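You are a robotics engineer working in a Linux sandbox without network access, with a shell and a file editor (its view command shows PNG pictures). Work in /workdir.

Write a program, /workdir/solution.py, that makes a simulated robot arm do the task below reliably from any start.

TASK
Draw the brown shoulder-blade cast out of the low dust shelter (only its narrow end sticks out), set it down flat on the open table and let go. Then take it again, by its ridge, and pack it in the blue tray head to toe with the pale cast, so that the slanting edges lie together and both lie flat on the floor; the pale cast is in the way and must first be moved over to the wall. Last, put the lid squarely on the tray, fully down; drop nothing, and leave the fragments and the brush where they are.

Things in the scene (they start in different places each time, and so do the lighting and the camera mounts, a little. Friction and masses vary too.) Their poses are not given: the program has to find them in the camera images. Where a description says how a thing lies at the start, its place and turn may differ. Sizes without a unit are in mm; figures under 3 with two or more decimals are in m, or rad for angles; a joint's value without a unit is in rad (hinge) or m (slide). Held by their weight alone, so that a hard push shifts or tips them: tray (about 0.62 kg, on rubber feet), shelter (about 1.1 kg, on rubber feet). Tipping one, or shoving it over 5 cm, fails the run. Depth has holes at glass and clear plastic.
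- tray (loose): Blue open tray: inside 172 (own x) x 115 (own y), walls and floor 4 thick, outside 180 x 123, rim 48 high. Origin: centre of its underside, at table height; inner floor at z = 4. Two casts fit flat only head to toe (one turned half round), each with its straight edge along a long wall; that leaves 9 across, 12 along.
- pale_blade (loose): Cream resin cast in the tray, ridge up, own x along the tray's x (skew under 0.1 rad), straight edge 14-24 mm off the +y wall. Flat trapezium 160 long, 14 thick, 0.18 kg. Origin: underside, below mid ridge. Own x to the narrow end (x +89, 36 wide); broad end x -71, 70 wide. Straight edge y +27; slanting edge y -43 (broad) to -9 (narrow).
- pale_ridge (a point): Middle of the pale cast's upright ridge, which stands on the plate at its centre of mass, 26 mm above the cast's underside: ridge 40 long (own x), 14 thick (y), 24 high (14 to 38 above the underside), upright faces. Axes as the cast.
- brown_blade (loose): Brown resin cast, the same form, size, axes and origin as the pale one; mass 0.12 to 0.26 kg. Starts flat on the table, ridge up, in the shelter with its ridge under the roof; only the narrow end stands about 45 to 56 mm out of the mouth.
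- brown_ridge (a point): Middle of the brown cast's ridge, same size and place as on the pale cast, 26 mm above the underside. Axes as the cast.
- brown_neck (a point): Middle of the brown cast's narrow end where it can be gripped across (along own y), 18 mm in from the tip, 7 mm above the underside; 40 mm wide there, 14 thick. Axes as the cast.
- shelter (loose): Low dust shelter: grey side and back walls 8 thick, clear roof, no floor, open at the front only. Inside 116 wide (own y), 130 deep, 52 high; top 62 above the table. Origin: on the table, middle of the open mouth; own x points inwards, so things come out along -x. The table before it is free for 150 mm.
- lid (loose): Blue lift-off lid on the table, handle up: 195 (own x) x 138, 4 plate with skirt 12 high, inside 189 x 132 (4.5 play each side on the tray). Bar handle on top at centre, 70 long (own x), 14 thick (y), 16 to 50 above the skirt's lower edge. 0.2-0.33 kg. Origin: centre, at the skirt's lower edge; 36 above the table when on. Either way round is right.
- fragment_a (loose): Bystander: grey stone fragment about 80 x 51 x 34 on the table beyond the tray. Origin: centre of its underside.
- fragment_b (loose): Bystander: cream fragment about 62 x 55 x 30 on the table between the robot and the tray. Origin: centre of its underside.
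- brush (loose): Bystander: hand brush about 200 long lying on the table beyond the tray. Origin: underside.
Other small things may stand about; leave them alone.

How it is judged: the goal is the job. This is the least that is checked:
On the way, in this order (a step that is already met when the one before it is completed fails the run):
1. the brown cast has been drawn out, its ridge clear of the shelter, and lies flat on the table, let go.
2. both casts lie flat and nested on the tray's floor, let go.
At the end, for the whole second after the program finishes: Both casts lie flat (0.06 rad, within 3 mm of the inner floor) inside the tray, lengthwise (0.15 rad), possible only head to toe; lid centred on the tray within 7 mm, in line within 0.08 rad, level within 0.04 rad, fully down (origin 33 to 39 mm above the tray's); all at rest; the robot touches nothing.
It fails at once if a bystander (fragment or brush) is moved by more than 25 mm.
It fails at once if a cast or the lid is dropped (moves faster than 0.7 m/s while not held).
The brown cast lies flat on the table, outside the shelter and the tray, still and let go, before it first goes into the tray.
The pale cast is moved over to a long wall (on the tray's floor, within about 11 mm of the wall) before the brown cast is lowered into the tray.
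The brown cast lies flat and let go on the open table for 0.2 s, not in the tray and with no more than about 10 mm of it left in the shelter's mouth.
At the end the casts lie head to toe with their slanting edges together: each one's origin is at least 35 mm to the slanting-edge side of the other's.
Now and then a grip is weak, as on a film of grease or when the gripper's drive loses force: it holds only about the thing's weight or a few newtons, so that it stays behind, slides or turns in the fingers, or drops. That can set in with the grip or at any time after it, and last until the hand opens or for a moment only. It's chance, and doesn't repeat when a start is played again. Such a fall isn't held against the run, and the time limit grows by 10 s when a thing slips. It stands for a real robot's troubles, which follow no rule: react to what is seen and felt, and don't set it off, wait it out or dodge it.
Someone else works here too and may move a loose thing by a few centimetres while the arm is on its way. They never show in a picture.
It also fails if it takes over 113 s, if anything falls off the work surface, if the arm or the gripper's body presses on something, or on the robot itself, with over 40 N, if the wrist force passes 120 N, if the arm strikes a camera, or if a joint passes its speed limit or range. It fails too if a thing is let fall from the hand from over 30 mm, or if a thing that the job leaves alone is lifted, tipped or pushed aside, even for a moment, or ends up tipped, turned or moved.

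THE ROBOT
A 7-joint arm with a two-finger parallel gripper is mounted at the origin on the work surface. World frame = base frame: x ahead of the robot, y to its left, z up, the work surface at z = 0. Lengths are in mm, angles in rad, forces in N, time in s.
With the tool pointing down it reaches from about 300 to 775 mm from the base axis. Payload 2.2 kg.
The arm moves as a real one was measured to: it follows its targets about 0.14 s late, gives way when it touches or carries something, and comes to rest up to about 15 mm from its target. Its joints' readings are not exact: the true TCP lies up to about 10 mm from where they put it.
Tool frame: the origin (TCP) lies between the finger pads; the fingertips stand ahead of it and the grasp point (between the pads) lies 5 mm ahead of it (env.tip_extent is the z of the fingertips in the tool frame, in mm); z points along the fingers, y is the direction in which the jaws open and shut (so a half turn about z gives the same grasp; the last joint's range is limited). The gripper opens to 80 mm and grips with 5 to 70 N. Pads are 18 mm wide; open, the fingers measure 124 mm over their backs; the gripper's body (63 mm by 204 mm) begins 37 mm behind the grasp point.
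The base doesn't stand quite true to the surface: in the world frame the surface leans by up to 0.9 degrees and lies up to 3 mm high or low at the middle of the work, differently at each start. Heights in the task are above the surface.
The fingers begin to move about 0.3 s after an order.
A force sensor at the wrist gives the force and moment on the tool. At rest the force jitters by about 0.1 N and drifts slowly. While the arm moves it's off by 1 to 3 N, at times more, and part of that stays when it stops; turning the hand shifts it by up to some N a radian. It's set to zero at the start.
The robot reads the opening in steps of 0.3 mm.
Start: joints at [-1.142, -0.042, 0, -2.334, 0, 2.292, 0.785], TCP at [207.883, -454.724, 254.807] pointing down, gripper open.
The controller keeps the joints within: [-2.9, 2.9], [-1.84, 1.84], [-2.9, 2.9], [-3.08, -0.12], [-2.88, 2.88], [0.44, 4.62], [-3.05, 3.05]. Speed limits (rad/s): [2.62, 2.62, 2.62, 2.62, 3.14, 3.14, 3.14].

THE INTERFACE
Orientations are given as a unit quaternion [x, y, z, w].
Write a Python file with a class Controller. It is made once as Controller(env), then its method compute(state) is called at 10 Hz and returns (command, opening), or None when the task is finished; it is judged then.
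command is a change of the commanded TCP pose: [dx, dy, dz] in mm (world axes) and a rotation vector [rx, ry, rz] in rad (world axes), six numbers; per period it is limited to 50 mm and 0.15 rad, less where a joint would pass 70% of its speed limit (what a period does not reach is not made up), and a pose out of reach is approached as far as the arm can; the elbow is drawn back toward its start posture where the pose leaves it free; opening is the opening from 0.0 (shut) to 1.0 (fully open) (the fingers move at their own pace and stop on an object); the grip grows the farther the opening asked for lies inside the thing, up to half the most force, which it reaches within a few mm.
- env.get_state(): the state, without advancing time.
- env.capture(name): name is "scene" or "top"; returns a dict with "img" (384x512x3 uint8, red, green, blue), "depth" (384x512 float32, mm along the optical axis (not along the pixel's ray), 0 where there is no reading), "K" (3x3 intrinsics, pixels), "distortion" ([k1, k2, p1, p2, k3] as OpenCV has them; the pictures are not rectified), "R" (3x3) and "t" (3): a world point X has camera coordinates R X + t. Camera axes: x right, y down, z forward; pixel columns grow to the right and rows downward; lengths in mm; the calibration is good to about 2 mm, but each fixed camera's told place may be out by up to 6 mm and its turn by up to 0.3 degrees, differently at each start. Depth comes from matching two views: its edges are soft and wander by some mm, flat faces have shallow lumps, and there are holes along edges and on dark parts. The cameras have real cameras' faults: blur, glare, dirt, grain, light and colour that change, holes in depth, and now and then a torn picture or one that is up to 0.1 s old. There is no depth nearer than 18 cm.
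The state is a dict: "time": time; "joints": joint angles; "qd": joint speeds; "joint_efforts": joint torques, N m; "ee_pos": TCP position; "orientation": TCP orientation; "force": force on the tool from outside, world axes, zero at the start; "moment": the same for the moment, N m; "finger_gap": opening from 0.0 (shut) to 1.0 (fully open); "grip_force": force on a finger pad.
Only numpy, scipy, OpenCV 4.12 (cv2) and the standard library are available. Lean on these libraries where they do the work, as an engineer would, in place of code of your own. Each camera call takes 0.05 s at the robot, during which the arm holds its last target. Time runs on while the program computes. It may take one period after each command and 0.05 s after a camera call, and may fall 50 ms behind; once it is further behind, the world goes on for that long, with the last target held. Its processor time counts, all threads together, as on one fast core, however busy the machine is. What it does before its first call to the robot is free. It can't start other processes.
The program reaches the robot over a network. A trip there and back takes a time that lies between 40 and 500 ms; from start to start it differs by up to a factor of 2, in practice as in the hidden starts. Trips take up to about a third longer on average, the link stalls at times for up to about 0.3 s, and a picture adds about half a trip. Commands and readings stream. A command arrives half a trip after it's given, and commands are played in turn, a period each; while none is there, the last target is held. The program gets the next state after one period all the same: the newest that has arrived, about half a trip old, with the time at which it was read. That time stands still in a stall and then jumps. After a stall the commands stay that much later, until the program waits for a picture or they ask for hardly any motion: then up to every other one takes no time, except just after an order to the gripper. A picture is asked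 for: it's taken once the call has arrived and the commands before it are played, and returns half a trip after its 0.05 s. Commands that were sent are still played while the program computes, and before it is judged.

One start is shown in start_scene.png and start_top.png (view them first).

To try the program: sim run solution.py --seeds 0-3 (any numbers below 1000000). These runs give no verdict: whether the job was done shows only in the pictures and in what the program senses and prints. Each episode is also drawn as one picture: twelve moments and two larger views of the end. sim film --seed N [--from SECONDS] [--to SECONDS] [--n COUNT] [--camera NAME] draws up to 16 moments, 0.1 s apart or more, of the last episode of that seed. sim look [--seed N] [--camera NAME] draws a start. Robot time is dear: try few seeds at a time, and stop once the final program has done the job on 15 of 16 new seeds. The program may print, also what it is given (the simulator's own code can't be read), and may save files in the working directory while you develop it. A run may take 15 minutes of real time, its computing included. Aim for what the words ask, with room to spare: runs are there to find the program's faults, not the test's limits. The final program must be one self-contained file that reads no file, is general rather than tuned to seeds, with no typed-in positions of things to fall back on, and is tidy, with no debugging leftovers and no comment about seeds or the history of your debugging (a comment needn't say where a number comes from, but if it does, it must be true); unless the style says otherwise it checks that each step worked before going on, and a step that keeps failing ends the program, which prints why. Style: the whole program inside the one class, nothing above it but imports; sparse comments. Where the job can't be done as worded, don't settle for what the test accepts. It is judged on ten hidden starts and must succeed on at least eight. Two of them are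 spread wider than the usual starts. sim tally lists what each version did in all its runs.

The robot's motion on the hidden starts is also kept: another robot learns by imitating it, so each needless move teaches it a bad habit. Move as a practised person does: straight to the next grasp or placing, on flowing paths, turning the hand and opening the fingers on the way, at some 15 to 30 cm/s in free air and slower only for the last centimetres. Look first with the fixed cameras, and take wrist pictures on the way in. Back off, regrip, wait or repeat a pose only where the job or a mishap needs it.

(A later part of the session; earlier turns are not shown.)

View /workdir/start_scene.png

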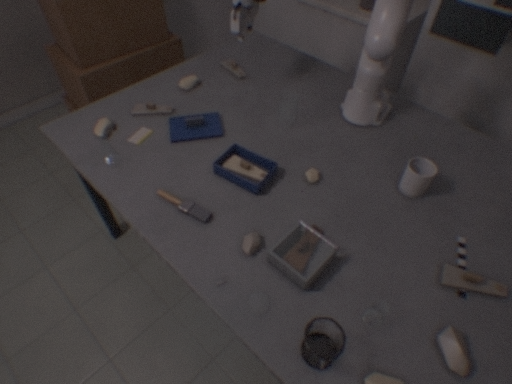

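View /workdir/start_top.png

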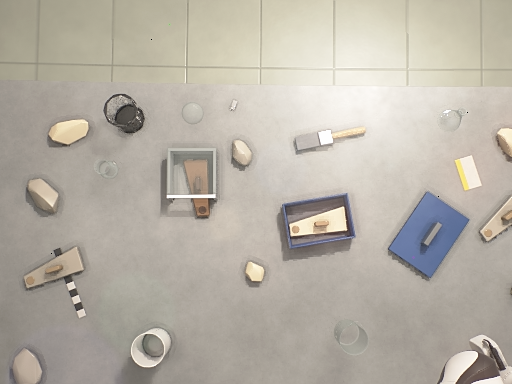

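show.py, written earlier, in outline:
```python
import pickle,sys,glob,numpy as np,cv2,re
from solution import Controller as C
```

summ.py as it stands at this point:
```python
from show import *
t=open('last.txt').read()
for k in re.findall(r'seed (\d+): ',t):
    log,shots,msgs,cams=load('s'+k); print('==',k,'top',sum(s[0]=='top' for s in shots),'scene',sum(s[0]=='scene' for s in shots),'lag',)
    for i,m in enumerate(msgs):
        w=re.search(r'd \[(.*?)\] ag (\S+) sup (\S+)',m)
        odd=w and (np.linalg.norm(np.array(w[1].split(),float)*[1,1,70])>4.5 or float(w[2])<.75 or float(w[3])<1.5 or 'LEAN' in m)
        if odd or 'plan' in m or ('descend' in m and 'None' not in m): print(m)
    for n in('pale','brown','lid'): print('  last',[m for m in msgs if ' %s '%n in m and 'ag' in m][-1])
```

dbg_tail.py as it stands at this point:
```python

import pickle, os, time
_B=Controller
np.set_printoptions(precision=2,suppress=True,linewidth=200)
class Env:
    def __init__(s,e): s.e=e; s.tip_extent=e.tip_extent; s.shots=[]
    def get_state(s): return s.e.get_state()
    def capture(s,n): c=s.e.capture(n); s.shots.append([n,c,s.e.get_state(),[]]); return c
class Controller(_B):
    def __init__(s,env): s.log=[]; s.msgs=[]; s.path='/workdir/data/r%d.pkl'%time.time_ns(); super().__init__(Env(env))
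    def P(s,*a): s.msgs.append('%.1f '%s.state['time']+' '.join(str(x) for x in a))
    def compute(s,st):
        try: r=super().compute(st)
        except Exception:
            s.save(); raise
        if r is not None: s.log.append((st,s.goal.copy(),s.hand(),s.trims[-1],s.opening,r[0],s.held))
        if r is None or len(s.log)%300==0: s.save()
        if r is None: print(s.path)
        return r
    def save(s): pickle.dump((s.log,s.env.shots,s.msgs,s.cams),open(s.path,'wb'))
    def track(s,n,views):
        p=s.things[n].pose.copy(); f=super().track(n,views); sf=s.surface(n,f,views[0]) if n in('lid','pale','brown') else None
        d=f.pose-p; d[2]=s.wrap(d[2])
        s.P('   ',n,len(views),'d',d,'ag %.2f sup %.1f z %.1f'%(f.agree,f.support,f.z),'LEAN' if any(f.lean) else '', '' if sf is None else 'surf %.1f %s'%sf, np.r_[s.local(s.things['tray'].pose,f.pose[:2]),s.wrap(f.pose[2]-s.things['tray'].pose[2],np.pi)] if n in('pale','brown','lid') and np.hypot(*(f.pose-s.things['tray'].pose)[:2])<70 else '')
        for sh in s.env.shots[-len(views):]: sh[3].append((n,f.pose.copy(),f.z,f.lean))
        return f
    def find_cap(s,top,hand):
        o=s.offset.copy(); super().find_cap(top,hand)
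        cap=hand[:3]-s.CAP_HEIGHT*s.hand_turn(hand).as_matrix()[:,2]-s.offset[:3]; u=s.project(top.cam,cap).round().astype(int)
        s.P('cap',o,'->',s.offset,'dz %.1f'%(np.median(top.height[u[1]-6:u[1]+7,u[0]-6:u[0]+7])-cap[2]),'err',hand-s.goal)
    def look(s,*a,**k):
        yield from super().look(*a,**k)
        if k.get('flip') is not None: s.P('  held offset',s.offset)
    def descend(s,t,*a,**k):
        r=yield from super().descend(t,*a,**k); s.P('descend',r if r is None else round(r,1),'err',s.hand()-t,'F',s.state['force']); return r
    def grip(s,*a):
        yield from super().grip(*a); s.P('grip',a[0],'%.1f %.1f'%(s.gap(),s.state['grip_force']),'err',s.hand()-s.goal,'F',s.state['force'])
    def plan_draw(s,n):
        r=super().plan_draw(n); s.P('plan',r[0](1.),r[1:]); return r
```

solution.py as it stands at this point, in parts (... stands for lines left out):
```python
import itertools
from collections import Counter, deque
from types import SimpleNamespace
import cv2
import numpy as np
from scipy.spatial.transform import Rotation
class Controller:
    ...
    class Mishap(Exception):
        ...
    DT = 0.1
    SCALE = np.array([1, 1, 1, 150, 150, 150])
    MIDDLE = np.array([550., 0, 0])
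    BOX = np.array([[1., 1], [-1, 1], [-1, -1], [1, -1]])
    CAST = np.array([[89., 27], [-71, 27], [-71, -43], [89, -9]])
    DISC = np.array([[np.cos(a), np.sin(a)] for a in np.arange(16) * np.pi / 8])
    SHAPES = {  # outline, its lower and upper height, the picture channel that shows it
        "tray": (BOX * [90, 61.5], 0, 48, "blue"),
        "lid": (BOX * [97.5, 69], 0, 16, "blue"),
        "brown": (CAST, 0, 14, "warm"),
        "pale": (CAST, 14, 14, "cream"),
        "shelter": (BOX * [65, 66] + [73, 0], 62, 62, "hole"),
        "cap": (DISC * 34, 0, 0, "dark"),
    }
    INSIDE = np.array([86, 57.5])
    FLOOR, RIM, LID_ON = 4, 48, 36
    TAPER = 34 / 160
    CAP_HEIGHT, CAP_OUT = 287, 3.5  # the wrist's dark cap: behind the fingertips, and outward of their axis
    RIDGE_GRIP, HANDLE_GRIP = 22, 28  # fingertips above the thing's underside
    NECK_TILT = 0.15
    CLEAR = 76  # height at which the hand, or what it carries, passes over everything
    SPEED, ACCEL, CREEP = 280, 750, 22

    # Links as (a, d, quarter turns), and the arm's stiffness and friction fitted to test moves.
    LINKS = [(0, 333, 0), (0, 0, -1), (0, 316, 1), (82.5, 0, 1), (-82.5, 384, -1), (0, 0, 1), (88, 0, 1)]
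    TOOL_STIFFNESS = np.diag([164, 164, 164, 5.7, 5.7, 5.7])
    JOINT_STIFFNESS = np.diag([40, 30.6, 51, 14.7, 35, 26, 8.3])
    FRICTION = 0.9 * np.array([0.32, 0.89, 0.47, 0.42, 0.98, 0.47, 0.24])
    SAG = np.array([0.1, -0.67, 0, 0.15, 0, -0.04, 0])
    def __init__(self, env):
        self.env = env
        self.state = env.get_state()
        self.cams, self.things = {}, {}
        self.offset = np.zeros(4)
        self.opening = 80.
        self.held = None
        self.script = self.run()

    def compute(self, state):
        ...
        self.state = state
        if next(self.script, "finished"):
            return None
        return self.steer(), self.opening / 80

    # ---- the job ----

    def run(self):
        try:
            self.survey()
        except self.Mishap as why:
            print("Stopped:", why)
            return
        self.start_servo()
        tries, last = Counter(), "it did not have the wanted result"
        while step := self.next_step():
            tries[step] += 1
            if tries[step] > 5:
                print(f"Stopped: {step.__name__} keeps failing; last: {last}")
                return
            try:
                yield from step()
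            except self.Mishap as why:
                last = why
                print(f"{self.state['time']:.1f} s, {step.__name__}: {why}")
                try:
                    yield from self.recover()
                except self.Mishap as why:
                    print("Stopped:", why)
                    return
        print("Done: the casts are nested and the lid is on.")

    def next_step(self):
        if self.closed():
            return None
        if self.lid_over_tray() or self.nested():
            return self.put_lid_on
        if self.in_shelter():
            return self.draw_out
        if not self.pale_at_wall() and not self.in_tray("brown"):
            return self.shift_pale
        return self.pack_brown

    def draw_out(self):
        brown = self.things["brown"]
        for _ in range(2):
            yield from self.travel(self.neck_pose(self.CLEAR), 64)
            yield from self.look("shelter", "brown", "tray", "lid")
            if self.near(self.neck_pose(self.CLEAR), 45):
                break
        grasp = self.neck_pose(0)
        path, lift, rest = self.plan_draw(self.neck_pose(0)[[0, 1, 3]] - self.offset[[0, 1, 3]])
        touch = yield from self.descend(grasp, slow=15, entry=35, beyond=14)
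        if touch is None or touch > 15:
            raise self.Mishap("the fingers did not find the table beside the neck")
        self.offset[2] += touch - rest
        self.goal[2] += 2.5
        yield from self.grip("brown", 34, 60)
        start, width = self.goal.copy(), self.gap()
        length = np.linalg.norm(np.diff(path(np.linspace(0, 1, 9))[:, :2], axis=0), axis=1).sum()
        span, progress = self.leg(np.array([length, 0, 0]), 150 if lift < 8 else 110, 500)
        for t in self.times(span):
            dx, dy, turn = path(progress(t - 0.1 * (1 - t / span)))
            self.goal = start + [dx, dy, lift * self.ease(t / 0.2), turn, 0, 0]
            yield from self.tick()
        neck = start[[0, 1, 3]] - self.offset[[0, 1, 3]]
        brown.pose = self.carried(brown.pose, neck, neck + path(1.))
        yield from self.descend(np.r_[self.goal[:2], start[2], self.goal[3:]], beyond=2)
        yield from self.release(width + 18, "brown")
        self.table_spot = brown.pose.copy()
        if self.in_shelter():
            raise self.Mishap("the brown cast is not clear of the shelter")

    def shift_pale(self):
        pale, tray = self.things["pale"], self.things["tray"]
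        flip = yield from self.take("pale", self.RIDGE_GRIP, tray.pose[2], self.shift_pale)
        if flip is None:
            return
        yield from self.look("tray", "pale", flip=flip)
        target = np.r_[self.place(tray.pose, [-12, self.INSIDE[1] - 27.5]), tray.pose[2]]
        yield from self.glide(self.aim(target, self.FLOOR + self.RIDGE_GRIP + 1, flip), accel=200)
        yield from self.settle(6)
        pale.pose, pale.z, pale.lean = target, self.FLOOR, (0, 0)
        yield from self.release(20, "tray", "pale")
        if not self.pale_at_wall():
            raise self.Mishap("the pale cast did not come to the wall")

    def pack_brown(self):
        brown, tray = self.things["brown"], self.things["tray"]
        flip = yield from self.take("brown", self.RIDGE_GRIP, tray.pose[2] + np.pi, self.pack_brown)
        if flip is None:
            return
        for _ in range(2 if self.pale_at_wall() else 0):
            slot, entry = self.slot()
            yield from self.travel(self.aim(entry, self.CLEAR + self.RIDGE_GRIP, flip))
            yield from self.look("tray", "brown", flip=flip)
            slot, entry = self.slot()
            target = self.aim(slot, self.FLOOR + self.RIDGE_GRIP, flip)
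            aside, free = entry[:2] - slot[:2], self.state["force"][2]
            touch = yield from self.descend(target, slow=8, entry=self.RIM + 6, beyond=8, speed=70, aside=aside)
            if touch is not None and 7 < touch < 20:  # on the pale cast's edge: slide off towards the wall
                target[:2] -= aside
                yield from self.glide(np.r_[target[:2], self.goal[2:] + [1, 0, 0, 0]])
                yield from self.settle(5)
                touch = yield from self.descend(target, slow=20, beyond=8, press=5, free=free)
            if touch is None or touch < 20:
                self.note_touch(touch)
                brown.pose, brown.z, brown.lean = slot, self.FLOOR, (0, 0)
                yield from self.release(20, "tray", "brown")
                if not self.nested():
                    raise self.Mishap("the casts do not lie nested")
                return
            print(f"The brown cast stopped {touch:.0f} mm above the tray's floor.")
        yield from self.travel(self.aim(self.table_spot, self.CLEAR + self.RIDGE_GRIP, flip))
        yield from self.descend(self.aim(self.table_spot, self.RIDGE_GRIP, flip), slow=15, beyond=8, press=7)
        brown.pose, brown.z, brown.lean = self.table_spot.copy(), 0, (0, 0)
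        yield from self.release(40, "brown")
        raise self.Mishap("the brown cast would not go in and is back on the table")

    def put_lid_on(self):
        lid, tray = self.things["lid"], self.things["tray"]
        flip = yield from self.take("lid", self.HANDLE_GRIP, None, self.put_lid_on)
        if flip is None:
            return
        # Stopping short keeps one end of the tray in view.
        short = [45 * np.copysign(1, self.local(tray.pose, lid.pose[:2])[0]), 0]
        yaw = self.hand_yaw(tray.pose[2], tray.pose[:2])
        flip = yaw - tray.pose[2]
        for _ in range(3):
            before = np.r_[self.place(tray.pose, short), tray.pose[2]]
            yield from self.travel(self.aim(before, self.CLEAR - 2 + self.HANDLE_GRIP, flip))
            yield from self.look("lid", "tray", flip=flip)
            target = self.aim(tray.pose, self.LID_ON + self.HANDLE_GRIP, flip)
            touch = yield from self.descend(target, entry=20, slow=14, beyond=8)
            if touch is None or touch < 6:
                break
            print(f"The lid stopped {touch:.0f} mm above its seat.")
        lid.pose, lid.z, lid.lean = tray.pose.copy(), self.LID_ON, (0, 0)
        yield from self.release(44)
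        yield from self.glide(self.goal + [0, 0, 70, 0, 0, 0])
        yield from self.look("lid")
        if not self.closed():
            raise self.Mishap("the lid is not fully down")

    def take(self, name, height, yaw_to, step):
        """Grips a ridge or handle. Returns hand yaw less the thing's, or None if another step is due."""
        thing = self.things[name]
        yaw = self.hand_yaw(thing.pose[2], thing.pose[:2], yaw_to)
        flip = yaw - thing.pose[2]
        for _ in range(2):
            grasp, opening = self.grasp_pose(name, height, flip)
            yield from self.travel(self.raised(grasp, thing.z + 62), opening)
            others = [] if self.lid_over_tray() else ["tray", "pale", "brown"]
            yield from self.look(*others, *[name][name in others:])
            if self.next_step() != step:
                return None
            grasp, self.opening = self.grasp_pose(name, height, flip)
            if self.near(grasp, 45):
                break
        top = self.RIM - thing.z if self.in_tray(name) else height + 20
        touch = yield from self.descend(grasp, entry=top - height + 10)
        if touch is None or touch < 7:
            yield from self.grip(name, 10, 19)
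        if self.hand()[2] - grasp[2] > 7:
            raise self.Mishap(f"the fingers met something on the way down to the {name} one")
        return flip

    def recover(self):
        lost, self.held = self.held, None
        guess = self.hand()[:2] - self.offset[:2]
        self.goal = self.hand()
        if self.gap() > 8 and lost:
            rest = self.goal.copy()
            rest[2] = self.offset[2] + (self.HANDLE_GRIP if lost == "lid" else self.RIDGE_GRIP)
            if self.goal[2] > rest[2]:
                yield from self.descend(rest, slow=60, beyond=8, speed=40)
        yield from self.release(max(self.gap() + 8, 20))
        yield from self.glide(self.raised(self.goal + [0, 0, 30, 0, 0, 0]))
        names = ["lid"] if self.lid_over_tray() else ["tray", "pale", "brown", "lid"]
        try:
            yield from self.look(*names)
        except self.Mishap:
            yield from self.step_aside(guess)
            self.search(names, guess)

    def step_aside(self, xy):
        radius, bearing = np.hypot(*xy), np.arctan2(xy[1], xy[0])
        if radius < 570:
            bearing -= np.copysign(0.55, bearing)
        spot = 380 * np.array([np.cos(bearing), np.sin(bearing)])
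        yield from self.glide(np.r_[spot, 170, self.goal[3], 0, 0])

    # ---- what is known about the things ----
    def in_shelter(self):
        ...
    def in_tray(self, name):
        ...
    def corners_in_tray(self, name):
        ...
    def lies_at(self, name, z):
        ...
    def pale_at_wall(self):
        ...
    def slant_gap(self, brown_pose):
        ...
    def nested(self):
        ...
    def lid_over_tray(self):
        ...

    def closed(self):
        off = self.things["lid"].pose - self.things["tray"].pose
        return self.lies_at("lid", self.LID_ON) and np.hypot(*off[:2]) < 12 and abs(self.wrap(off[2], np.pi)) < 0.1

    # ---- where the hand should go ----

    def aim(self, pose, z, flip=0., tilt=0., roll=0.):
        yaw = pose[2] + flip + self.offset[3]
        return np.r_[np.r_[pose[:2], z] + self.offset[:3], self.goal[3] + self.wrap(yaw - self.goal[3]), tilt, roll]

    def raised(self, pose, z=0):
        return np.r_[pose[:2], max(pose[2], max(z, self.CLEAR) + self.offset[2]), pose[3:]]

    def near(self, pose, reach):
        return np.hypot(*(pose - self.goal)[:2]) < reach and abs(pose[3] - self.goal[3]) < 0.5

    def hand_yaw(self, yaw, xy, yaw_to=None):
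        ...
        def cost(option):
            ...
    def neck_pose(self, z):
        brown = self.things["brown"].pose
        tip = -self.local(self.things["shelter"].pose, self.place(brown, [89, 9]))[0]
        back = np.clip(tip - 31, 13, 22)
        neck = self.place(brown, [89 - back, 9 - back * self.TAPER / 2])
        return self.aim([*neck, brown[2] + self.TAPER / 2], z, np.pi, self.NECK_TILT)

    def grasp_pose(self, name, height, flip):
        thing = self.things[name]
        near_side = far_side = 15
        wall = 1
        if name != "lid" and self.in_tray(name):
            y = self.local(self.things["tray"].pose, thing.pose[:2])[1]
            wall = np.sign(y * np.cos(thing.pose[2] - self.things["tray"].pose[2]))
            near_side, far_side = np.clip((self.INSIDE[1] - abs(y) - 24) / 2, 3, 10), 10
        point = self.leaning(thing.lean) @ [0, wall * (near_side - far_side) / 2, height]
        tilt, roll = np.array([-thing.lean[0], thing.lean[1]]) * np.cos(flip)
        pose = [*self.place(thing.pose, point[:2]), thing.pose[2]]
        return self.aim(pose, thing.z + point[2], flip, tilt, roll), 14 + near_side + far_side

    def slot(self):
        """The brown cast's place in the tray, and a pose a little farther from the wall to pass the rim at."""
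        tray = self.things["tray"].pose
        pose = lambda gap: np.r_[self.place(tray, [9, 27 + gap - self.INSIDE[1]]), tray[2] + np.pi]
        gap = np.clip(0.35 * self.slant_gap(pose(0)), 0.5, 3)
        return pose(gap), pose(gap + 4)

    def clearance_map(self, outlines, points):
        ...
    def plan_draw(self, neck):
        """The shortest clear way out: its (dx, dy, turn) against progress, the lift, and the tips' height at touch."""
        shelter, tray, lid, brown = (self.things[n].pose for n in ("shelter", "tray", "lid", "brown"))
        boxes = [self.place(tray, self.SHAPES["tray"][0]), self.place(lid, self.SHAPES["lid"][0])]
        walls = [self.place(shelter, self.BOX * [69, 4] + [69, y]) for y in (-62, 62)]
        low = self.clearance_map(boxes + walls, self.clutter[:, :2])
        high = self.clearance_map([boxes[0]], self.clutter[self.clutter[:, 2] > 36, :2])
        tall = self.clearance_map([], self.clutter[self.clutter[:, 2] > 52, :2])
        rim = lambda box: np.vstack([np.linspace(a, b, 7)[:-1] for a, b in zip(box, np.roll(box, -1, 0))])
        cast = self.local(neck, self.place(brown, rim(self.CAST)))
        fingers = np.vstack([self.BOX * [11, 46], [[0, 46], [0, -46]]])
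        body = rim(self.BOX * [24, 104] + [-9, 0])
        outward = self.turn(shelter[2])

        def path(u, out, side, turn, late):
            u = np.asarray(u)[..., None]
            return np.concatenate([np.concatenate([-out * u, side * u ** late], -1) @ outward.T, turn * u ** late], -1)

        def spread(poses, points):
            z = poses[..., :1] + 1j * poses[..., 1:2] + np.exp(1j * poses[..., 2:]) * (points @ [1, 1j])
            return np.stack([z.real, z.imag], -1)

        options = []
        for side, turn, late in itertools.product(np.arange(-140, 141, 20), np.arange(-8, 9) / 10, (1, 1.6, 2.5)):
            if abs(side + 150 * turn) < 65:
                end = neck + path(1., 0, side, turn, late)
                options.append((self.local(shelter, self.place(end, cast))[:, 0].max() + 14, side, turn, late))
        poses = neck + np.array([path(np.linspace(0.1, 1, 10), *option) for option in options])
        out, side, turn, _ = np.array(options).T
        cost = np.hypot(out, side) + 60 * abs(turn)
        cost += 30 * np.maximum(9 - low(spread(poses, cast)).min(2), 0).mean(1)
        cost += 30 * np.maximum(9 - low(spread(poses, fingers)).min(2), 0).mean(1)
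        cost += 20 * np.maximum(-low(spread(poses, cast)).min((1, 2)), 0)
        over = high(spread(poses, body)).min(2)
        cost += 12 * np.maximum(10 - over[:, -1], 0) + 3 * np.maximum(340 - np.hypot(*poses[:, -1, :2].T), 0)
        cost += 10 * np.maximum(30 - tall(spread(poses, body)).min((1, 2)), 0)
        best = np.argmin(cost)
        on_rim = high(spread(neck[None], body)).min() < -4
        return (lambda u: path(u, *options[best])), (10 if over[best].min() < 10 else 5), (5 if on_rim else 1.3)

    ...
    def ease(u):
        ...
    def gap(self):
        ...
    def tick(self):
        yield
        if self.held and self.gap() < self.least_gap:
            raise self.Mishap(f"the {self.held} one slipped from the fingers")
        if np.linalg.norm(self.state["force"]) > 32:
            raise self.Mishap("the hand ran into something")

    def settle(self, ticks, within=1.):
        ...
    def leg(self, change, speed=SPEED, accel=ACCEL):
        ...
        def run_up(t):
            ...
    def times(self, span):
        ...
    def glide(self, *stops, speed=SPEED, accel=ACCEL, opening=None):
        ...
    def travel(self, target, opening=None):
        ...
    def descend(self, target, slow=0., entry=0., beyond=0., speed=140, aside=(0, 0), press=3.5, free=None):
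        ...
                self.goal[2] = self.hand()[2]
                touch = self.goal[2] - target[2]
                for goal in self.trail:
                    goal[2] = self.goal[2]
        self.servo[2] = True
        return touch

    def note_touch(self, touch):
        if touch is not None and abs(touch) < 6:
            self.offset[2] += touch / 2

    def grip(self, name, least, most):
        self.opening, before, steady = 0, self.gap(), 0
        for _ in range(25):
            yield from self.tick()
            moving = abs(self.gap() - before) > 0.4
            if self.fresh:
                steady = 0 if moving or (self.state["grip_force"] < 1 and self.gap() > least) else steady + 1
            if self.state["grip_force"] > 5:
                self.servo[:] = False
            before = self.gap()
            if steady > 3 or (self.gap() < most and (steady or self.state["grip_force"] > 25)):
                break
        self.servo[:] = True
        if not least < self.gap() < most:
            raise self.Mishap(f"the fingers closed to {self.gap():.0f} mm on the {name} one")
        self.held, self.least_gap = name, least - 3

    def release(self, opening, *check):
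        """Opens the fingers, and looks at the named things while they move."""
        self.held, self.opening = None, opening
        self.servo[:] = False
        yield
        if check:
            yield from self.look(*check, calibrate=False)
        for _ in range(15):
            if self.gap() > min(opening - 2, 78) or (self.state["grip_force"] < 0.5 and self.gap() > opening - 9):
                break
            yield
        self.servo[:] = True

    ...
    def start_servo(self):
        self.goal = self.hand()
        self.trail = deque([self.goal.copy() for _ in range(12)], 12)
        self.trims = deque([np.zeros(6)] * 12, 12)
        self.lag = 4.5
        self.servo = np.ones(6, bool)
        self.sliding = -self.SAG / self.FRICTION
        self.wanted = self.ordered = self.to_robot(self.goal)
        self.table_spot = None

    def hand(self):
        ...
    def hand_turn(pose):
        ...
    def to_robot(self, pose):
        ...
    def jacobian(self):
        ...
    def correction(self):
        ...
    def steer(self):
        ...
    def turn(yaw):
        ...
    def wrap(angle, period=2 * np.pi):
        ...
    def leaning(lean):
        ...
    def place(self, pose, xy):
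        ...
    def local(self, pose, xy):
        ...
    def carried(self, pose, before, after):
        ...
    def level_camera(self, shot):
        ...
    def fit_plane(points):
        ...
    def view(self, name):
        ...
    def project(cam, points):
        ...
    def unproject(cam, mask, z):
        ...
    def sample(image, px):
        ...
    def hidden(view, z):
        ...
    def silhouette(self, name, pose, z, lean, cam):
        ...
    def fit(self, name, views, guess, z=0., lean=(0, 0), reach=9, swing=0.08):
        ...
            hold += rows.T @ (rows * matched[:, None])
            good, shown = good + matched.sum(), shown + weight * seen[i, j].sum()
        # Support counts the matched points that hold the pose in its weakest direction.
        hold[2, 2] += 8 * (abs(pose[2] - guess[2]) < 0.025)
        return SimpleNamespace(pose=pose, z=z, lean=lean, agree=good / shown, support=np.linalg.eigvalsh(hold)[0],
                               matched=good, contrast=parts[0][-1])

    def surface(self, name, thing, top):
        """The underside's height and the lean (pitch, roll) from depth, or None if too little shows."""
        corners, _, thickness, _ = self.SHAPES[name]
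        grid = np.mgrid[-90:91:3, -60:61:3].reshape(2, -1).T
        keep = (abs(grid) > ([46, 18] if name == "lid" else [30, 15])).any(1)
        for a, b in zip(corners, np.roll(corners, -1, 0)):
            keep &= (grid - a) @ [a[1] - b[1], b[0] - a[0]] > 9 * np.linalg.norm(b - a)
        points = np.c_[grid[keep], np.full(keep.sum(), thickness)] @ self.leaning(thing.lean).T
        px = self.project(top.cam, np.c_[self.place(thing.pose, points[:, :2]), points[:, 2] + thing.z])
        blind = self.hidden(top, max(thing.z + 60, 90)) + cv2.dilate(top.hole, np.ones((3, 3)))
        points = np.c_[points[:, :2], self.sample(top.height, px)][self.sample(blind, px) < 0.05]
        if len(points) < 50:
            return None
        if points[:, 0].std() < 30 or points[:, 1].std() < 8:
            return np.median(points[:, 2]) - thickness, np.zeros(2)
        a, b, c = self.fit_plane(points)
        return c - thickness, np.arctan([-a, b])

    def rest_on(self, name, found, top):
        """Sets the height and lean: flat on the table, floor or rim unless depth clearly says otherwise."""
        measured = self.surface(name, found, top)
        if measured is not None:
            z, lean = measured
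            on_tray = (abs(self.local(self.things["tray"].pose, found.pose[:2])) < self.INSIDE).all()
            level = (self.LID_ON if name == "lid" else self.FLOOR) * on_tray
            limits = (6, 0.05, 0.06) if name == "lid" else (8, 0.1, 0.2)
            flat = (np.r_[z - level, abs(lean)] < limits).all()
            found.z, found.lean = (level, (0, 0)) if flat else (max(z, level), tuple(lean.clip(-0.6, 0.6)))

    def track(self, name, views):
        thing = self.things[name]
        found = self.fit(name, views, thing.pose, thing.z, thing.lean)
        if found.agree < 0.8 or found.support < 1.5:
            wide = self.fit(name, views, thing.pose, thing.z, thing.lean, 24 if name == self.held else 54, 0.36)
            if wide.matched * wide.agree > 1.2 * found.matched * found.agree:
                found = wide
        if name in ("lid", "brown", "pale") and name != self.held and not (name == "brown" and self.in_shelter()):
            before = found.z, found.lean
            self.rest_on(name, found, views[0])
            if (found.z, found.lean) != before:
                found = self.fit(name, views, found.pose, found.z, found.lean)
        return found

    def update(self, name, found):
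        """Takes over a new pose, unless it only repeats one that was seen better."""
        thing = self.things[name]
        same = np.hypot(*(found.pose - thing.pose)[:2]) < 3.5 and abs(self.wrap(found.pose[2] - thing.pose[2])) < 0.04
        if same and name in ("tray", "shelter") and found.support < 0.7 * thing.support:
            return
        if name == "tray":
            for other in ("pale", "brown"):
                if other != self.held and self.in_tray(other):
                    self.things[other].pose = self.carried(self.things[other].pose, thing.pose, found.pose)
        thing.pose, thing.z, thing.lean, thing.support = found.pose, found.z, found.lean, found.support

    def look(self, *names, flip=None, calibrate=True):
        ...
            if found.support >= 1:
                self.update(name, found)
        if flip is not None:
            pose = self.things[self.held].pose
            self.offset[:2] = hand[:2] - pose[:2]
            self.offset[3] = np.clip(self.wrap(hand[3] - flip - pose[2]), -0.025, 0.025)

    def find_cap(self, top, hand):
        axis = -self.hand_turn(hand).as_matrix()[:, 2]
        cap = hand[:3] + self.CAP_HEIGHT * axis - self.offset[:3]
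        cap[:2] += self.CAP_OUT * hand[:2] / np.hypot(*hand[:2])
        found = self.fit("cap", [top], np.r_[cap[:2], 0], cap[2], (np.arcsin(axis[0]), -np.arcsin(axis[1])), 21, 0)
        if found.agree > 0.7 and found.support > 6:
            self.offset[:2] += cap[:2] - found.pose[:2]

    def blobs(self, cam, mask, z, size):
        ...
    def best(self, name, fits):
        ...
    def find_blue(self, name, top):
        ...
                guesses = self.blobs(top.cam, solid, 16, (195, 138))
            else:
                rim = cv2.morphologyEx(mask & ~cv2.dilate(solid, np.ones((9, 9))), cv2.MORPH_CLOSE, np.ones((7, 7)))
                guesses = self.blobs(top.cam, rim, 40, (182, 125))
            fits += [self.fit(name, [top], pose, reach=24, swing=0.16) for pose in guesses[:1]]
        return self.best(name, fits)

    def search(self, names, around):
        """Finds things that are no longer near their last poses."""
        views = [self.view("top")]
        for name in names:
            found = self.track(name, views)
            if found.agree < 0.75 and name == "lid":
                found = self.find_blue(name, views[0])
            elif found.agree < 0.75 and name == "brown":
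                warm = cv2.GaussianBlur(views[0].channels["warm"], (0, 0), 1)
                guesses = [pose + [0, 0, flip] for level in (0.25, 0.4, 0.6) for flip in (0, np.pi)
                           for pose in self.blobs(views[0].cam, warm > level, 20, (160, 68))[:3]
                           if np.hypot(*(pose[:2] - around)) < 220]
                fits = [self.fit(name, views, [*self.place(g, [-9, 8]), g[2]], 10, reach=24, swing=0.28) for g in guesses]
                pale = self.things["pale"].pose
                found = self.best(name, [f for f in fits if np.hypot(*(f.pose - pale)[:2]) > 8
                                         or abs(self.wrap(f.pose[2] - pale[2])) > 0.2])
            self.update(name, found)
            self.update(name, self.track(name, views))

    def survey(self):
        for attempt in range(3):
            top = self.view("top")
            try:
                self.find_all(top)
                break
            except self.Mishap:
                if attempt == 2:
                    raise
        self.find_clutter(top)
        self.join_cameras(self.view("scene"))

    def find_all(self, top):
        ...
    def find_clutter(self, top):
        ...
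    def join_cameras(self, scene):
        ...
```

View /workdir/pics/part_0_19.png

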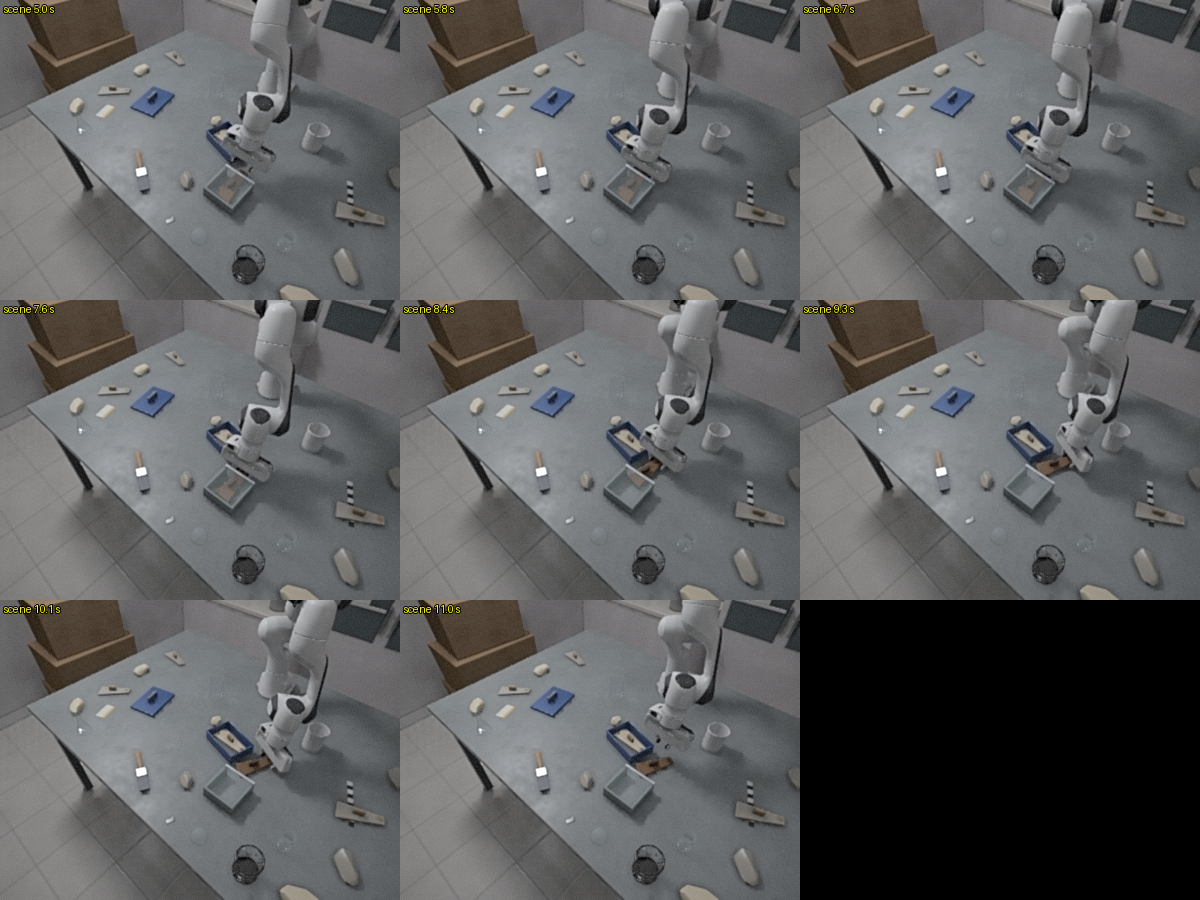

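```bash
cd /workdir; cat > tear.py <<'E'
from show import *
N=0; ims=[]
for f in sorted(glob.glob('data/r*.pkl')):
    log,shots,msgs,cams=load(f)
    for cam in('top','scene'):
        sh=[s for s in shots if s[0]==cam]; G=[]
        for s in sh:
            g=cv2.GaussianBlur(np.log(s[1]['img'].astype(np.float32).mean(2)+10),(0,0),1); G.append(np.clip(cv2.Sobel(g,-1,1,0),-.3,.3))
        for k in range(1,len(G)):
            N+=1; c=np.array([(np.roll(G[k],d,1)*G[0]).reshape(32,12,512).sum((1,2)) for d in range(-30,31)]); b=c.argmax(0)-30
            bad=(abs(b)>0)&(c.max(0)>1.5*c[30])&(c.max(0)>.4*(G[0]**2).reshape(32,12,512).sum((1,2)))
            if bad.sum()>1: print(f,cam,k,sh[k][2]['time'],b*bad); ims.append(sh[k][1]['img'][...,::-1])
print(N)
if ims: cv2.imwrite('pics/a.png',np.hstack(ims[:3]))
E
python3 tear.py
```

```text
138
```

```bash
cd /workdir; python3 - <<'E'
s=open('solution.py').read()
def R(a,b):
    global s
    assert s.count(a)>=1,a
    s=s.replace(a,b)
def B(a,b,new):
    global s
    i=s.index(a); j=s.index(b,i); s=s[:i]+new+s[j:]
R("RIDGE_GRIP, HANDLE_GRIP = 22, 28  # fingertips above the thing's underside\n    NECK_TILT = 0.15\n",
  'GRIP_HEIGHT = {"pale": 24, "brown": 24, "lid": 28}  # fingertips above the underside\n')
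R("        self.held = None\n        self.script","        self.held, self.flip, self.track_record = None, 0., []\n        self.script".replace("track_record","carry"))
B("    def run(self):","    def next_step",'''    def run(self):
        try:
            self.survey()
            self.start_servo()
            tries, trouble = Counter(), "the pictures do not show it done"
            while step := self.next_step():
                tries[step] += 1
                if tries[step] > 5:
                    raise self.Mishap(f"{step.__name__} keeps failing: {trouble}")
                try:
                    yield from step()
                except self.Mishap as mishap:
                    trouble = mishap
                    print(f"{self.state['time']:.1f} s, {step.__name__}: {trouble}")
                    yield from self.recover()
            print("Done: the casts are nested and the lid is on.")
        except self.Mishap as mishap:
            print("Stopped:", mishap)

''')
B("    def draw_out(self):","    def step_aside",'''    def draw_out(self):
        brown = self.things["brown"]
        self.flip = np.pi
        for _ in range(2):
            yield from self.travel(self.neck_pose(self.CLEAR), 64)
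            yield from self.look("brown", also=("shelter", "tray", "lid"))
            if self.near(self.neck_pose(self.CLEAR), 45):
                break
        grasp = self.neck_pose(0)
        path, lift, on_rim = self.plan_draw(self.over_table(grasp))
        touch = yield from self.descend(grasp, slow=15, entry=35, beyond=14)
        if touch is None or touch > 16:
            raise self.Mishap("the fingers did not find the table beside the neck")
        self.offset[2] += touch - 9 * np.sin(grasp[4]) - 4 * on_rim
        self.goal[2] += 2.5
        yield from self.grip("brown", 34, 60)

        start, width = self.goal.copy(), self.gap()
        length = np.linalg.norm(np.diff(path(np.linspace(0, 1, 9))[:, :2], axis=0), axis=1).sum()
        span, progress = self.leg(np.array([length, 0, 0]), 160 if lift < 8 else 120, 500)
        for t in self.times(span):
            dx, dy, turn = path(progress(t - 0.1 * (1 - t / span)))
            self.goal = start + [dx, dy, lift * self.ease(t / 0.2), turn, 0, 0]
            yield from self.tick()
        yield from self.descend(np.r_[self.goal[:2], start[2], self.goal[3:]], beyond=2)
        brown.pose = self.carried(brown.pose, self.over_table(start), self.over_table(self.goal))
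        yield from self.release(width + 18, "brown")
        if self.in_shelter() or not self.lies_at("brown", 0):
            raise self.Mishap("the brown cast does not lie flat and clear of the shelter")

    def shift_pale(self):
        tray = self.things["tray"]
        if not (yield from self.take("pale", tray.pose[2], self.shift_pale)):
            return
        yield from self.look(also=("tray", "pale"))
        target = np.r_[self.place(tray.pose, [-12, self.INSIDE[1] - 28]), tray.pose[2]]
        yield from self.glide(self.holding_at(target, self.FLOOR + 1), accel=200)
        yield from self.settle(6)
        yield from self.leave_at(target, self.FLOOR, 18, "tray", "pale")
        if not self.pale_at_wall():
            raise self.Mishap("the pale cast did not come to the wall")

    def pack_brown(self):
        brown, tray = self.things["brown"], self.things["tray"]
        if not (yield from self.take("brown", tray.pose[2] + np.pi, self.pack_brown)):
            return
        if self.lies_at("brown", 0):
            self.table_spot = brown.pose
        for _ in range(2 if self.pale_at_wall() else 0):
            yield from self.travel(self.holding_at(self.slot()[1], self.CLEAR))
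            yield from self.look(also=("tray", "brown"))
            slot, entry = self.slot()
            target = self.holding_at(slot, self.FLOOR)
            aside, free = entry[:2] - slot[:2], self.state["force"][2]
            touch = yield from self.descend(target, slow=8, entry=self.RIM + 6, beyond=8, speed=70, aside=aside)
            if touch is not None and 7 < touch < 22:  # on the pale cast's edge: slide off towards the wall
                target[:2] -= aside
                yield from self.glide(np.r_[target[:2], self.goal[2:] + [1, 0, 0, 0]])
                yield from self.settle(5)
                touch = yield from self.descend(target, slow=22, beyond=8, press=5, free=free)
            if touch is None or touch < 22:
                yield from self.leave_at(slot, self.FLOOR, 18, "tray", "brown")
                if not self.nested():
                    raise self.Mishap("the casts do not lie nested")
                return
            print(f"The brown cast stopped {touch:.0f} mm above the tray's floor.")
        yield from self.travel(self.holding_at(self.table_spot, self.CLEAR))
        yield from self.descend(self.holding_at(self.table_spot, 0), slow=15, beyond=8, press=7)
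        yield from self.leave_at(self.table_spot, 0, 40)
        raise self.Mishap("the brown cast would not go in and is back on the table")

    def put_lid_on(self):
        lid, tray = self.things["lid"], self.things["tray"]
        if not (yield from self.take("lid", None, self.put_lid_on)):
            return
        self.flip = self.hand_yaw(tray.pose[2], tray.pose[:2]) - tray.pose[2]
        # Stopping short keeps one end of the tray in view.
        short = [np.copysign(45, self.local(tray.pose, lid.pose[:2])[0]), 0]
        for _ in range(3):
            yield from self.travel(self.holding_at(np.r_[self.place(tray.pose, short), tray.pose[2]], self.CLEAR))
            yield from self.look(also=("lid", "tray"))
            touch = yield from self.descend(self.holding_at(tray.pose, self.LID_ON), slow=14, entry=22, beyond=8)
            if touch is None or touch < 5:
                break
            seen = SimpleNamespace(pose=tray.pose, z=self.LID_ON + touch, lean=(0, 0))
            self.rest_on("lid", seen, self.view("top"))
            if seen.z == self.LID_ON:  # seated after all: it had slid down in the fingers
                break
            print(f"The lid stopped {touch:.0f} mm above its seat.")
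        yield from self.leave_at(tray.pose, self.LID_ON, 44)
        yield from self.glide(self.goal + [0, 0, 60, 0, 0, 0])
        yield from self.look("lid")
        if not self.closed():
            raise self.Mishap("the lid is not fully down")

    def take(self, name, yaw_to, step):
        """Grips a ridge or handle; returns False if the last look shows that another step is due."""
        thing = self.things[name]
        self.flip = self.hand_yaw(thing.pose[2], thing.pose[:2], yaw_to) - thing.pose[2]
        for _ in range(2):
            grasp, opening = self.grasp_pose(name)
            yield from self.travel(self.raised(grasp, thing.z + 62), opening)
            yield from self.look(name, also=() if self.lid_over_tray() else ("tray", "pale", "brown"))
            if self.next_step() != step:
                return False
            grasp, self.opening = self.grasp_pose(name)
            if self.near(grasp, 45):
                break
        touch = yield from self.descend(grasp, entry=32)
        if touch is None or touch < 7:
            yield from self.grip(name, 10, 19)
        if self.hand()[2] - grasp[2] > 7:
            self.held = None
            raise self.Mishap(f"the fingers met something on the way down to the {name} one")
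        return True

    def leave_at(self, pose, z, opening, *check):
        thing = self.things[self.held]
        thing.pose, thing.z, thing.lean = pose.copy(), z, (0, 0)
        yield from self.release(opening, *check)

    def recover(self):
        """Frees the hand, rises, and finds everything again."""
        lost = self.held
        if np.linalg.norm(self.state["force"]) > 12:
            self.goal = self.hand()
        self.held = None
        if lost and self.gap() > 10 and self.state["grip_force"] > 20:
            yield from self.descend(np.r_[self.goal[:2], self.offset[2], self.goal[3:]], speed=40, free=0)
        if self.opening == 0:
            yield from self.release(max(self.gap() + 5, 18))
        yield from self.glide(self.raised(self.goal))
        try:
            yield from self.settle(6, within=5)
            if lost:
                self.find_dropped(lost)
            yield from self.look(*[lost] * bool(lost), also=self.in_sight())
        except self.Mishap:
            yield from self.step_aside(self.goal[:2])
            self.search(self.in_sight())

    def in_sight(self):
        return ("lid",) if self.lid_over_tray() else ("tray", "pale", "brown", "lid")

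''')
R('''    def raised(self''','''    def holding_at(self, pose, z):
        return self.aim(pose, z + self.GRIP_HEIGHT[self.held])

    def over_table(self, hand):
        return (hand[:4] - self.offset)[[0, 1, 3]]

    def raised(self''')
R("def aim(self, pose, z, flip=0., tilt=0., roll=0.):\n        yaw = pose[2] + flip","def aim(self, pose, z, tilt=0., roll=0.):\n        yaw = pose[2] + self.flip")
R('''        return self.aim([*neck, brown[2] + self.TAPER / 2], z, np.pi, self.NECK_TILT)''','''        tilt = np.clip((39 - tip + back) / 55, 0.15, 0.55)  # keeps the hand's body off the roof
        return self.aim([*neck, brown[2] + self.TAPER / 2], z, tilt)''')
R("def grasp_pose(self, name, height, flip):","def grasp_pose(self, name):")
R("(near_side - far_side) / 2, height]","(near_side - far_side) / 2, self.GRIP_HEIGHT[name]]")
R("np.cos(flip)","np.cos(self.flip)")
R("point[2], flip, tilt","point[2], tilt")
R("(self.INSIDE[1] - abs(y) - 24) / 2, 3, 10)","(self.INSIDE[1] - abs(y) - 25) / 2, 3, 10)")
R("np.clip(0.35 * self.slant_gap(pose(0)), 0.5, 3)","np.clip(0.45 * self.slant_gap(pose(0)), 1.5, 3.5)")
R("return pose(gap), pose(gap + 4)","return pose(gap), pose(gap + 3.5)")
R("the lift, and the tips' height at touch.","the lift, and whether the hand starts over the tray.")
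R("(10 if over[best].min() < 10 else 5), (5 if on_rim else 1.3)","(11 if over[best].min() < 10 else 5), on_rim")
R("np.maximum(30 - tall(","np.maximum(24 - tall(")
B("    def note_touch","    def grip(","")
R('''        yield
        if self.held and self.gap() < self.least_gap:
            raise self.Mishap(f"the {self.held} one slipped from the fingers")
''','''        yield
        if self.held:
            self.carry.append(self.over_table(self.hand()))
            if self.gap() < self.least_gap:
                raise self.Mishap(f"the {self.held} one slipped from the fingers")
''')
R('''        self.held, self.least_gap = name, least - 3
''','''        self.held, self.least_gap = name, least - 3
        self.carry, self.taken_at = [self.over_table(self.hand())], self.things[name].pose
''')
R("yield from self.look(*check, calibrate=False)","yield from self.look(check[-1], also=check[:-1], calibrate=False)")
R("np.hypot(*off[:2]) < 12","np.hypot(*off[:2]) < 7.5")
B("    def surface(","    def track(",'''    def rest_on(self, name, found, top):
        """Sets the height and lean (pitch, roll): flat on the table, floor or rim unless depth says otherwise."""
        corners, _, thickness, _ = self.SHAPES[name]
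        grid = np.mgrid[-90:91:3, -60:61:3].reshape(2, -1).T
        keep = (abs(grid) > ([46, 18] if name == "lid" else [30, 15])).any(1)
        for a, b in zip(corners, np.roll(corners, -1, 0)):
            keep &= (grid - a) @ [a[1] - b[1], b[0] - a[0]] > 8 * np.linalg.norm(b - a)
        points = np.c_[grid[keep], np.full(keep.sum(), thickness)] @ self.leaning(found.lean).T
        px = self.project(top.cam, np.c_[self.place(found.pose, points[:, :2]), points[:, 2] + found.z])
        blind = self.hidden(top, max(found.z + 60, 100)) + cv2.dilate(top.hole, np.ones((3, 3)))
        points = np.c_[points[:, :2], self.sample(top.height, px) - thickness][self.sample(blind, px) < 0.05]
        if len(points) < 50:
            return
        plane = self.fit_plane(points)
        heights = points[:, :2] @ plane[:2] + plane[2]
        on_tray = (abs(self.local(self.things["tray"].pose, found.pose[:2])) < self.INSIDE).all()
        level = (self.LID_ON if name == "lid" else self.FLOOR) * on_tray
        self.last_peak = np.percentile(heights, 85) - level, len(points)
        if np.percentile(heights, 85) < level + 7.5:
            found.z, found.lean = level, (0, 0)
        else:
            plane[:2] *= points[:, :2].std(0) > [12, 6]
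            found.z = max(np.mean(heights - points[:, :2] @ plane[:2]), level + 2)
            found.lean = tuple(np.arctan(plane[:2] * [-1, 1]).clip(-0.6, 0.6))

''')
B("    def look(","    def find_cap",'''    def look(self, *needed, also=(), calibrate=True):
        """Finds the named things anew, and the hand by its cap and by what it holds."""
        moving = np.linalg.norm((self.trail[-1] - self.trail[-4]) * self.SCALE) > 3
        for _ in range((3 if self.held else 1) if moving and calibrate else 0):
            yield from self.tick()
        views = [self.view("top")]
        hand = self.hand()
        self.trail.extend(self.goal.copy() for _ in range(3))
        self.trims.extend([self.trims[-1]] * 3)
        if calibrate:
            self.find_cap(views[0], hand)
        if self.held:
            thing = self.things[self.held]
            thing.pose = self.over_table(hand) - [0, 0, self.flip]
            thing.z, thing.lean = hand[2] - self.offset[2] - self.GRIP_HEIGHT[self.held], (0, 0)
        for name in dict.fromkeys(also + needed):
            found = self.track(name, views)
            unmoved = np.linalg.norm((found.pose - self.things[name].pose) * [1, 1, 70]) < 3 and name != self.held
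            unsure = found.agree < 0.7 or found.support < (1 if unmoved else 2.5)
            if unsure and len(views) == 1 and (name in needed or self.held or name == "tray"):
                views.append(self.view("scene"))
                found = self.track(name, views)
            if found.agree < 0.55 and name in needed:
                views[0] = self.view("top")
                found = self.track(name, views)
                if found.agree < 0.55:
                    raise self.Mishap(f"the {name} one is not where it should be")
            if found.agree > 0.55 and found.support > 1:
                self.update(name, found)
        if self.held:
            pose = self.things[self.held].pose
            self.offset[:2] = hand[:2] - pose[:2]
            self.offset[3] = np.clip(self.wrap(hand[3] - self.flip - pose[2]), -0.025, 0.025)

''')
B("    def search(","    def survey",'''    def find_dropped(self, name):
        """Tries the place it was taken from and the last stretch of the way it was carried."""
        views = [self.view("top"), self.view("scene")]
        guesses = [self.taken_at]
        for hand in self.carry[-5:]:
            pose = self.carried(self.taken_at, self.carry[0], hand)
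            if np.hypot(*(pose - guesses[-1])[:2]) > 25:
                guesses.append(pose)
        fits = []
        for pose in guesses:
            by_tray = np.hypot(*(pose - self.things["tray"].pose)[:2]) < 150
            fits += [self.fit(name, views, pose, z, reach=30, swing=0.24) for z in (0, 20, 40)[:1 + 2 * by_tray]]
        found = self.best(name, fits)
        for _ in range(2):
            self.update(name, found)
            found = self.track(name, views)
        if found.agree < 0.75:
            raise self.Mishap(f"the {name} one is out of sight")

    def find_brown(self, top):
        warm, pale = cv2.GaussianBlur(top.channels["warm"], (0, 0), 1), self.things["pale"].pose
        guesses = [pose + [0, 0, flip] for level in (0.25, 0.4, 0.6) for flip in (0, np.pi)
                   for pose in self.blobs(top.cam, warm > level, 20, (160, 68))[:4]
                   if np.hypot(*(pose - self.things["brown"].pose)[:2]) < 260]
        fits = [self.fit("brown", [top], np.r_[self.place(g, [-9, 8]), g[2]], 10, reach=24, swing=0.28) for g in guesses]
        return self.best("brown", [f for f in fits if np.hypot(*(f.pose - pale)[:2]) > 8
                                   or abs(self.wrap(f.pose[2] - pale[2])) > 0.2])

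    def search(self, names):
        """Finds things that are no longer near their last poses; the arm must be out of the way."""
        top = self.view("top")
        for name in names:
            found = self.track(name, [top])
            if found.agree < 0.75 and name in ("lid", "brown"):
                found = self.find_blue(name, top) if name == "lid" else self.find_brown(top)
            for _ in range(2 * (found.agree > 0.55)):
                self.update(name, found)
                found = self.track(name, [top])

''')
R('''        if name == "tray":
            for other''','''        if name == "tray":
            for other''')
R("        self.table_spot = None\n","")
R("        self.script = self.run()","        self.table_spot = None\n        self.script = self.run()")
open('solution.py','w').write(s)

d=open('dbg_tail.py').read()
d=d.replace("p=s.things[n].pose.copy(); f=super().track(n,views); sf=s.surface(n,f,views[0]) if n in('lid','pale','brown') else None","p=s.things[n].pose.copy(); s.last_peak=None; f=super().track(n,views); sf=s.last_peak")
d=d.replace("'LEAN' if any(f.lean) else ''","'LEAN %.2f %.2f'%tuple(f.lean) if any(f.lean) else ''").replace("'surf %.1f %s'%sf","'peak %.1f n%d'%sf").replace("k.get('flip') is not None","s.held")
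open('dbg_tail.py','w').write(d)
E
cat > inj_tail.py <<'E'

_D=Controller
class Controller(_D):
    """dev only: lets go once at a chosen place, to exercise the recovery"""
    def compute(s,st):
        r=super().compute(st)
        if r is None: return r
        done=s.__dict__.setdefault('inj',{})
        for name,dist in PLAN:
            if s.held==name and (name,dist) not in done and not any(s.state['time']-v[1]<3 for v in done.values()):
                tray=s.things['tray'].pose; g=s.goal
                if dist<0: go=g[4]>.1 and np.hypot(*(s.over_table(g)-s.carry[0])[:2])>-dist
                else: go=g[4]<.1 and g[2]>85 and np.hypot(*(g[:2]-tray[:2]))<dist
                if go: done[name,dist]=[0,s.state['time']]; s.P('INJECT',name,dist)
        for (name,dist),v in done.items():
            v[0]+=1
            if v[0]<=(3 if dist>0 else 12): r=r[0],(.25 if dist>0 else .65)
        return r
E
cat > inj.sh <<'E'
#!/bin/bash
cd /workdir; (cat solution.py dbg_tail.py; echo "PLAN=$2"; cat inj_tail.py) > inj.py; sim run inj.py --seeds $1 | tee last.txt
E
chmod +x inj.sh; ./inj.sh 10,12 '[("brown",-40),("brown",190),("lid",170)]'; python3 summ.py
```

```text
seed 10: ran (64.68 s, 1.12 s of it while the program computed)
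  peaks (forces smoothed over 0.04 s; joint_speed as a share of its limit): {'wrist_N': 13.92, 'joint_speed': 0.31}
  printed:
    7.8 s, draw_out: the brown cast does not lie flat and clear of the shelter
    27.0 s, pack_brown: the brown one slipped from the fingers
    35.2 s, draw_out: the brown cast does not lie flat and clear of the shelter
    50.8 s, put_lid_on: the lid one slipped from the fingers
    Done: the casts are nested and the lid is on.
    /workdir/data/r1799215394921087407.pkl
seed 12: ran (34.73 s, 0.89 s of it while the program computed)
  peaks (forces smoothed over 0.04 s; joint_speed as a share of its limit): {'wrist_N': 13.43, 'joint_speed': 0.38}
  printed:
    8.1 s, draw_out: the brown cast does not lie flat and clear of the shelter
    29.1 s, pack_brown: the brown one slipped from the fingers
    Stopped: the brown one cannot be found
    /workdir/data/r1799215394917954525.pkl
seed 10 drawn, picture: /workdir/pics/film_44_10.png
seed 12 drawn, picture: /workdir/pics/film_44_12.png
2 run
== 10 top 24 scene 3 lag
3.4 plan [-124.73  -16.57    0.  ] (5, np.False_)
5.0 descend 6.2 err [ 0.22 -0.94  6.24 -0.    0.    0.  ] F [-5.4   1.27  8.97]
7.8     brown 1 d [59.75  2.5   0.02] ag 0.93 sup 26.2 z 0.0  peak -0.2 n195 
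10.7 plan [-57.66  -7.89   0.  ] (5, np.False_)
12.5 descend 1.0 err [ 0.71  0.05  1.02  0.   -0.   -0.  ] F [-4.32  1.68  8.75]
14.8     brown 1 d [ 3.25 -3.75  0.01] ag 0.99 sup 17.1 z 0.0  peak 3.8 n239 
28.9     pale 1 d [48.5 49.5  0. ] ag 0.50 sup 0.0 z 4.0  peak -5.2 n137 [49.12 -9.79 -0.01]
30.7 plan [-26.18 -64.14   0.  ] (5, np.False_)
32.6 descend 1.1 err [ 0.1   0.11  1.12 -0.01  0.    0.  ] F [-6.5   2.06 11.1 ]
35.0     brown 1 d [-2.25  6.25  0.05] ag 0.99 sup 9.5 z 27.3 LEAN 0.28 0.24 peak 42.9 n264 
36.9     brown 1 d [4.5 0.5 0. ] ag 0.99 sup 16.7 z 0.0  peak 1.8 n284 
44.0 descend -1.6 err [-1.86  0.67 -1.55  0.    0.    0.01] F [-2.69  0.17  2.26]
52.4     lid 2 d [2.25 2.   0.  ] ag 0.98 sup 42.2 z 25.9 LEAN 0.00 0.39 peak 27.0 n1181 
52.4     lid 2 d [ 0.25 -0.25  0.  ] ag 0.97 sup 42.2 z 24.7 LEAN 0.00 0.38 peak 30.1 n1345 
53.0     lid 1 d [-0.25 -0.5   0.  ] ag 0.99 sup 23.2 z 24.4 LEAN -0.03 0.36 peak 30.6 n1339 
54.9     lid 1 d [ 0.75  1.5  -0.  ] ag 0.99 sup 47.4 z 25.0 LEAN 0.01 0.34 peak 39.3 n902 
61.3 descend 1.9 err [-1.71  1.37  1.94  0.    0.    0.  ] F [-0.19 -0.11  1.43]
  last 54.9     pale 1 d [ 0. -1.  0.] ag 0.99 sup 26.3 z 4.0  peak 0.9 n357 [-10.36  27.81  -0.01]
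  last 54.9     brown 1 d [ 0.  -1.5  0. ] ag 0.91 sup 15.4 z 4.0  peak 0.1 n352 [  9.21 -25.39   0.01]
  last 63.2     lid 1 d [1. 1. 0.] ag 0.99 sup 19.4 z 36.0  peak 1.7 n399 [ 1.19 -0.77  0.  ]
== 12 top 12 scene 2 lag
3.3 plan [-126.28   19.52    0.  ] (5, np.False_)
5.0 descend 6.3 err [ 0.25 -1.2   6.31  0.01 -0.   -0.01] F [-5.18  1.92  9.36]
8.1     brown 1 d [59.75 -8.75  0.04] ag 0.82 sup 17.8 z 0.0  peak 3.2 n194 
11.1 plan [-64.02   9.9    0.  ] (5, np.False_)
12.8 descend 0.9 err [ 0.08 -1.34  0.93 -0.   -0.   -0.  ] F [-5.62  2.2  12.6 ]
30.8     brown 2 d [0. 0. 0.] ag 0.71 sup 3.8 z 0.0   [-19.83  26.66  -0.11]
30.8     brown 2 d [0. 0. 0.] ag 0.71 sup 3.8 z 0.0   [-19.83  26.66  -0.11]
33.2     brown 1 d [ 6.75 18.25 -0.08] ag 0.53 sup 7.4 z 4.0  peak 1.0 n357 [-0.61 23.62 -0.19]
  last 33.2     pale 1 d [0. 0. 0.] ag 0.96 sup 23.5 z 4.0  peak 0.7 n357 [-11.13  27.63   0.01]
  last 33.2     brown 1 d [ 6.75 18.25 -0.08] ag 0.53 sup 7.4 z 4.0  peak 1.0 n357 [-0.61 23.62 -0.19]
  last 11.1     lid 1 d [0. 0. 0.] ag 0.99 sup 68.0 z 0.0  peak -0.2 n2016
```

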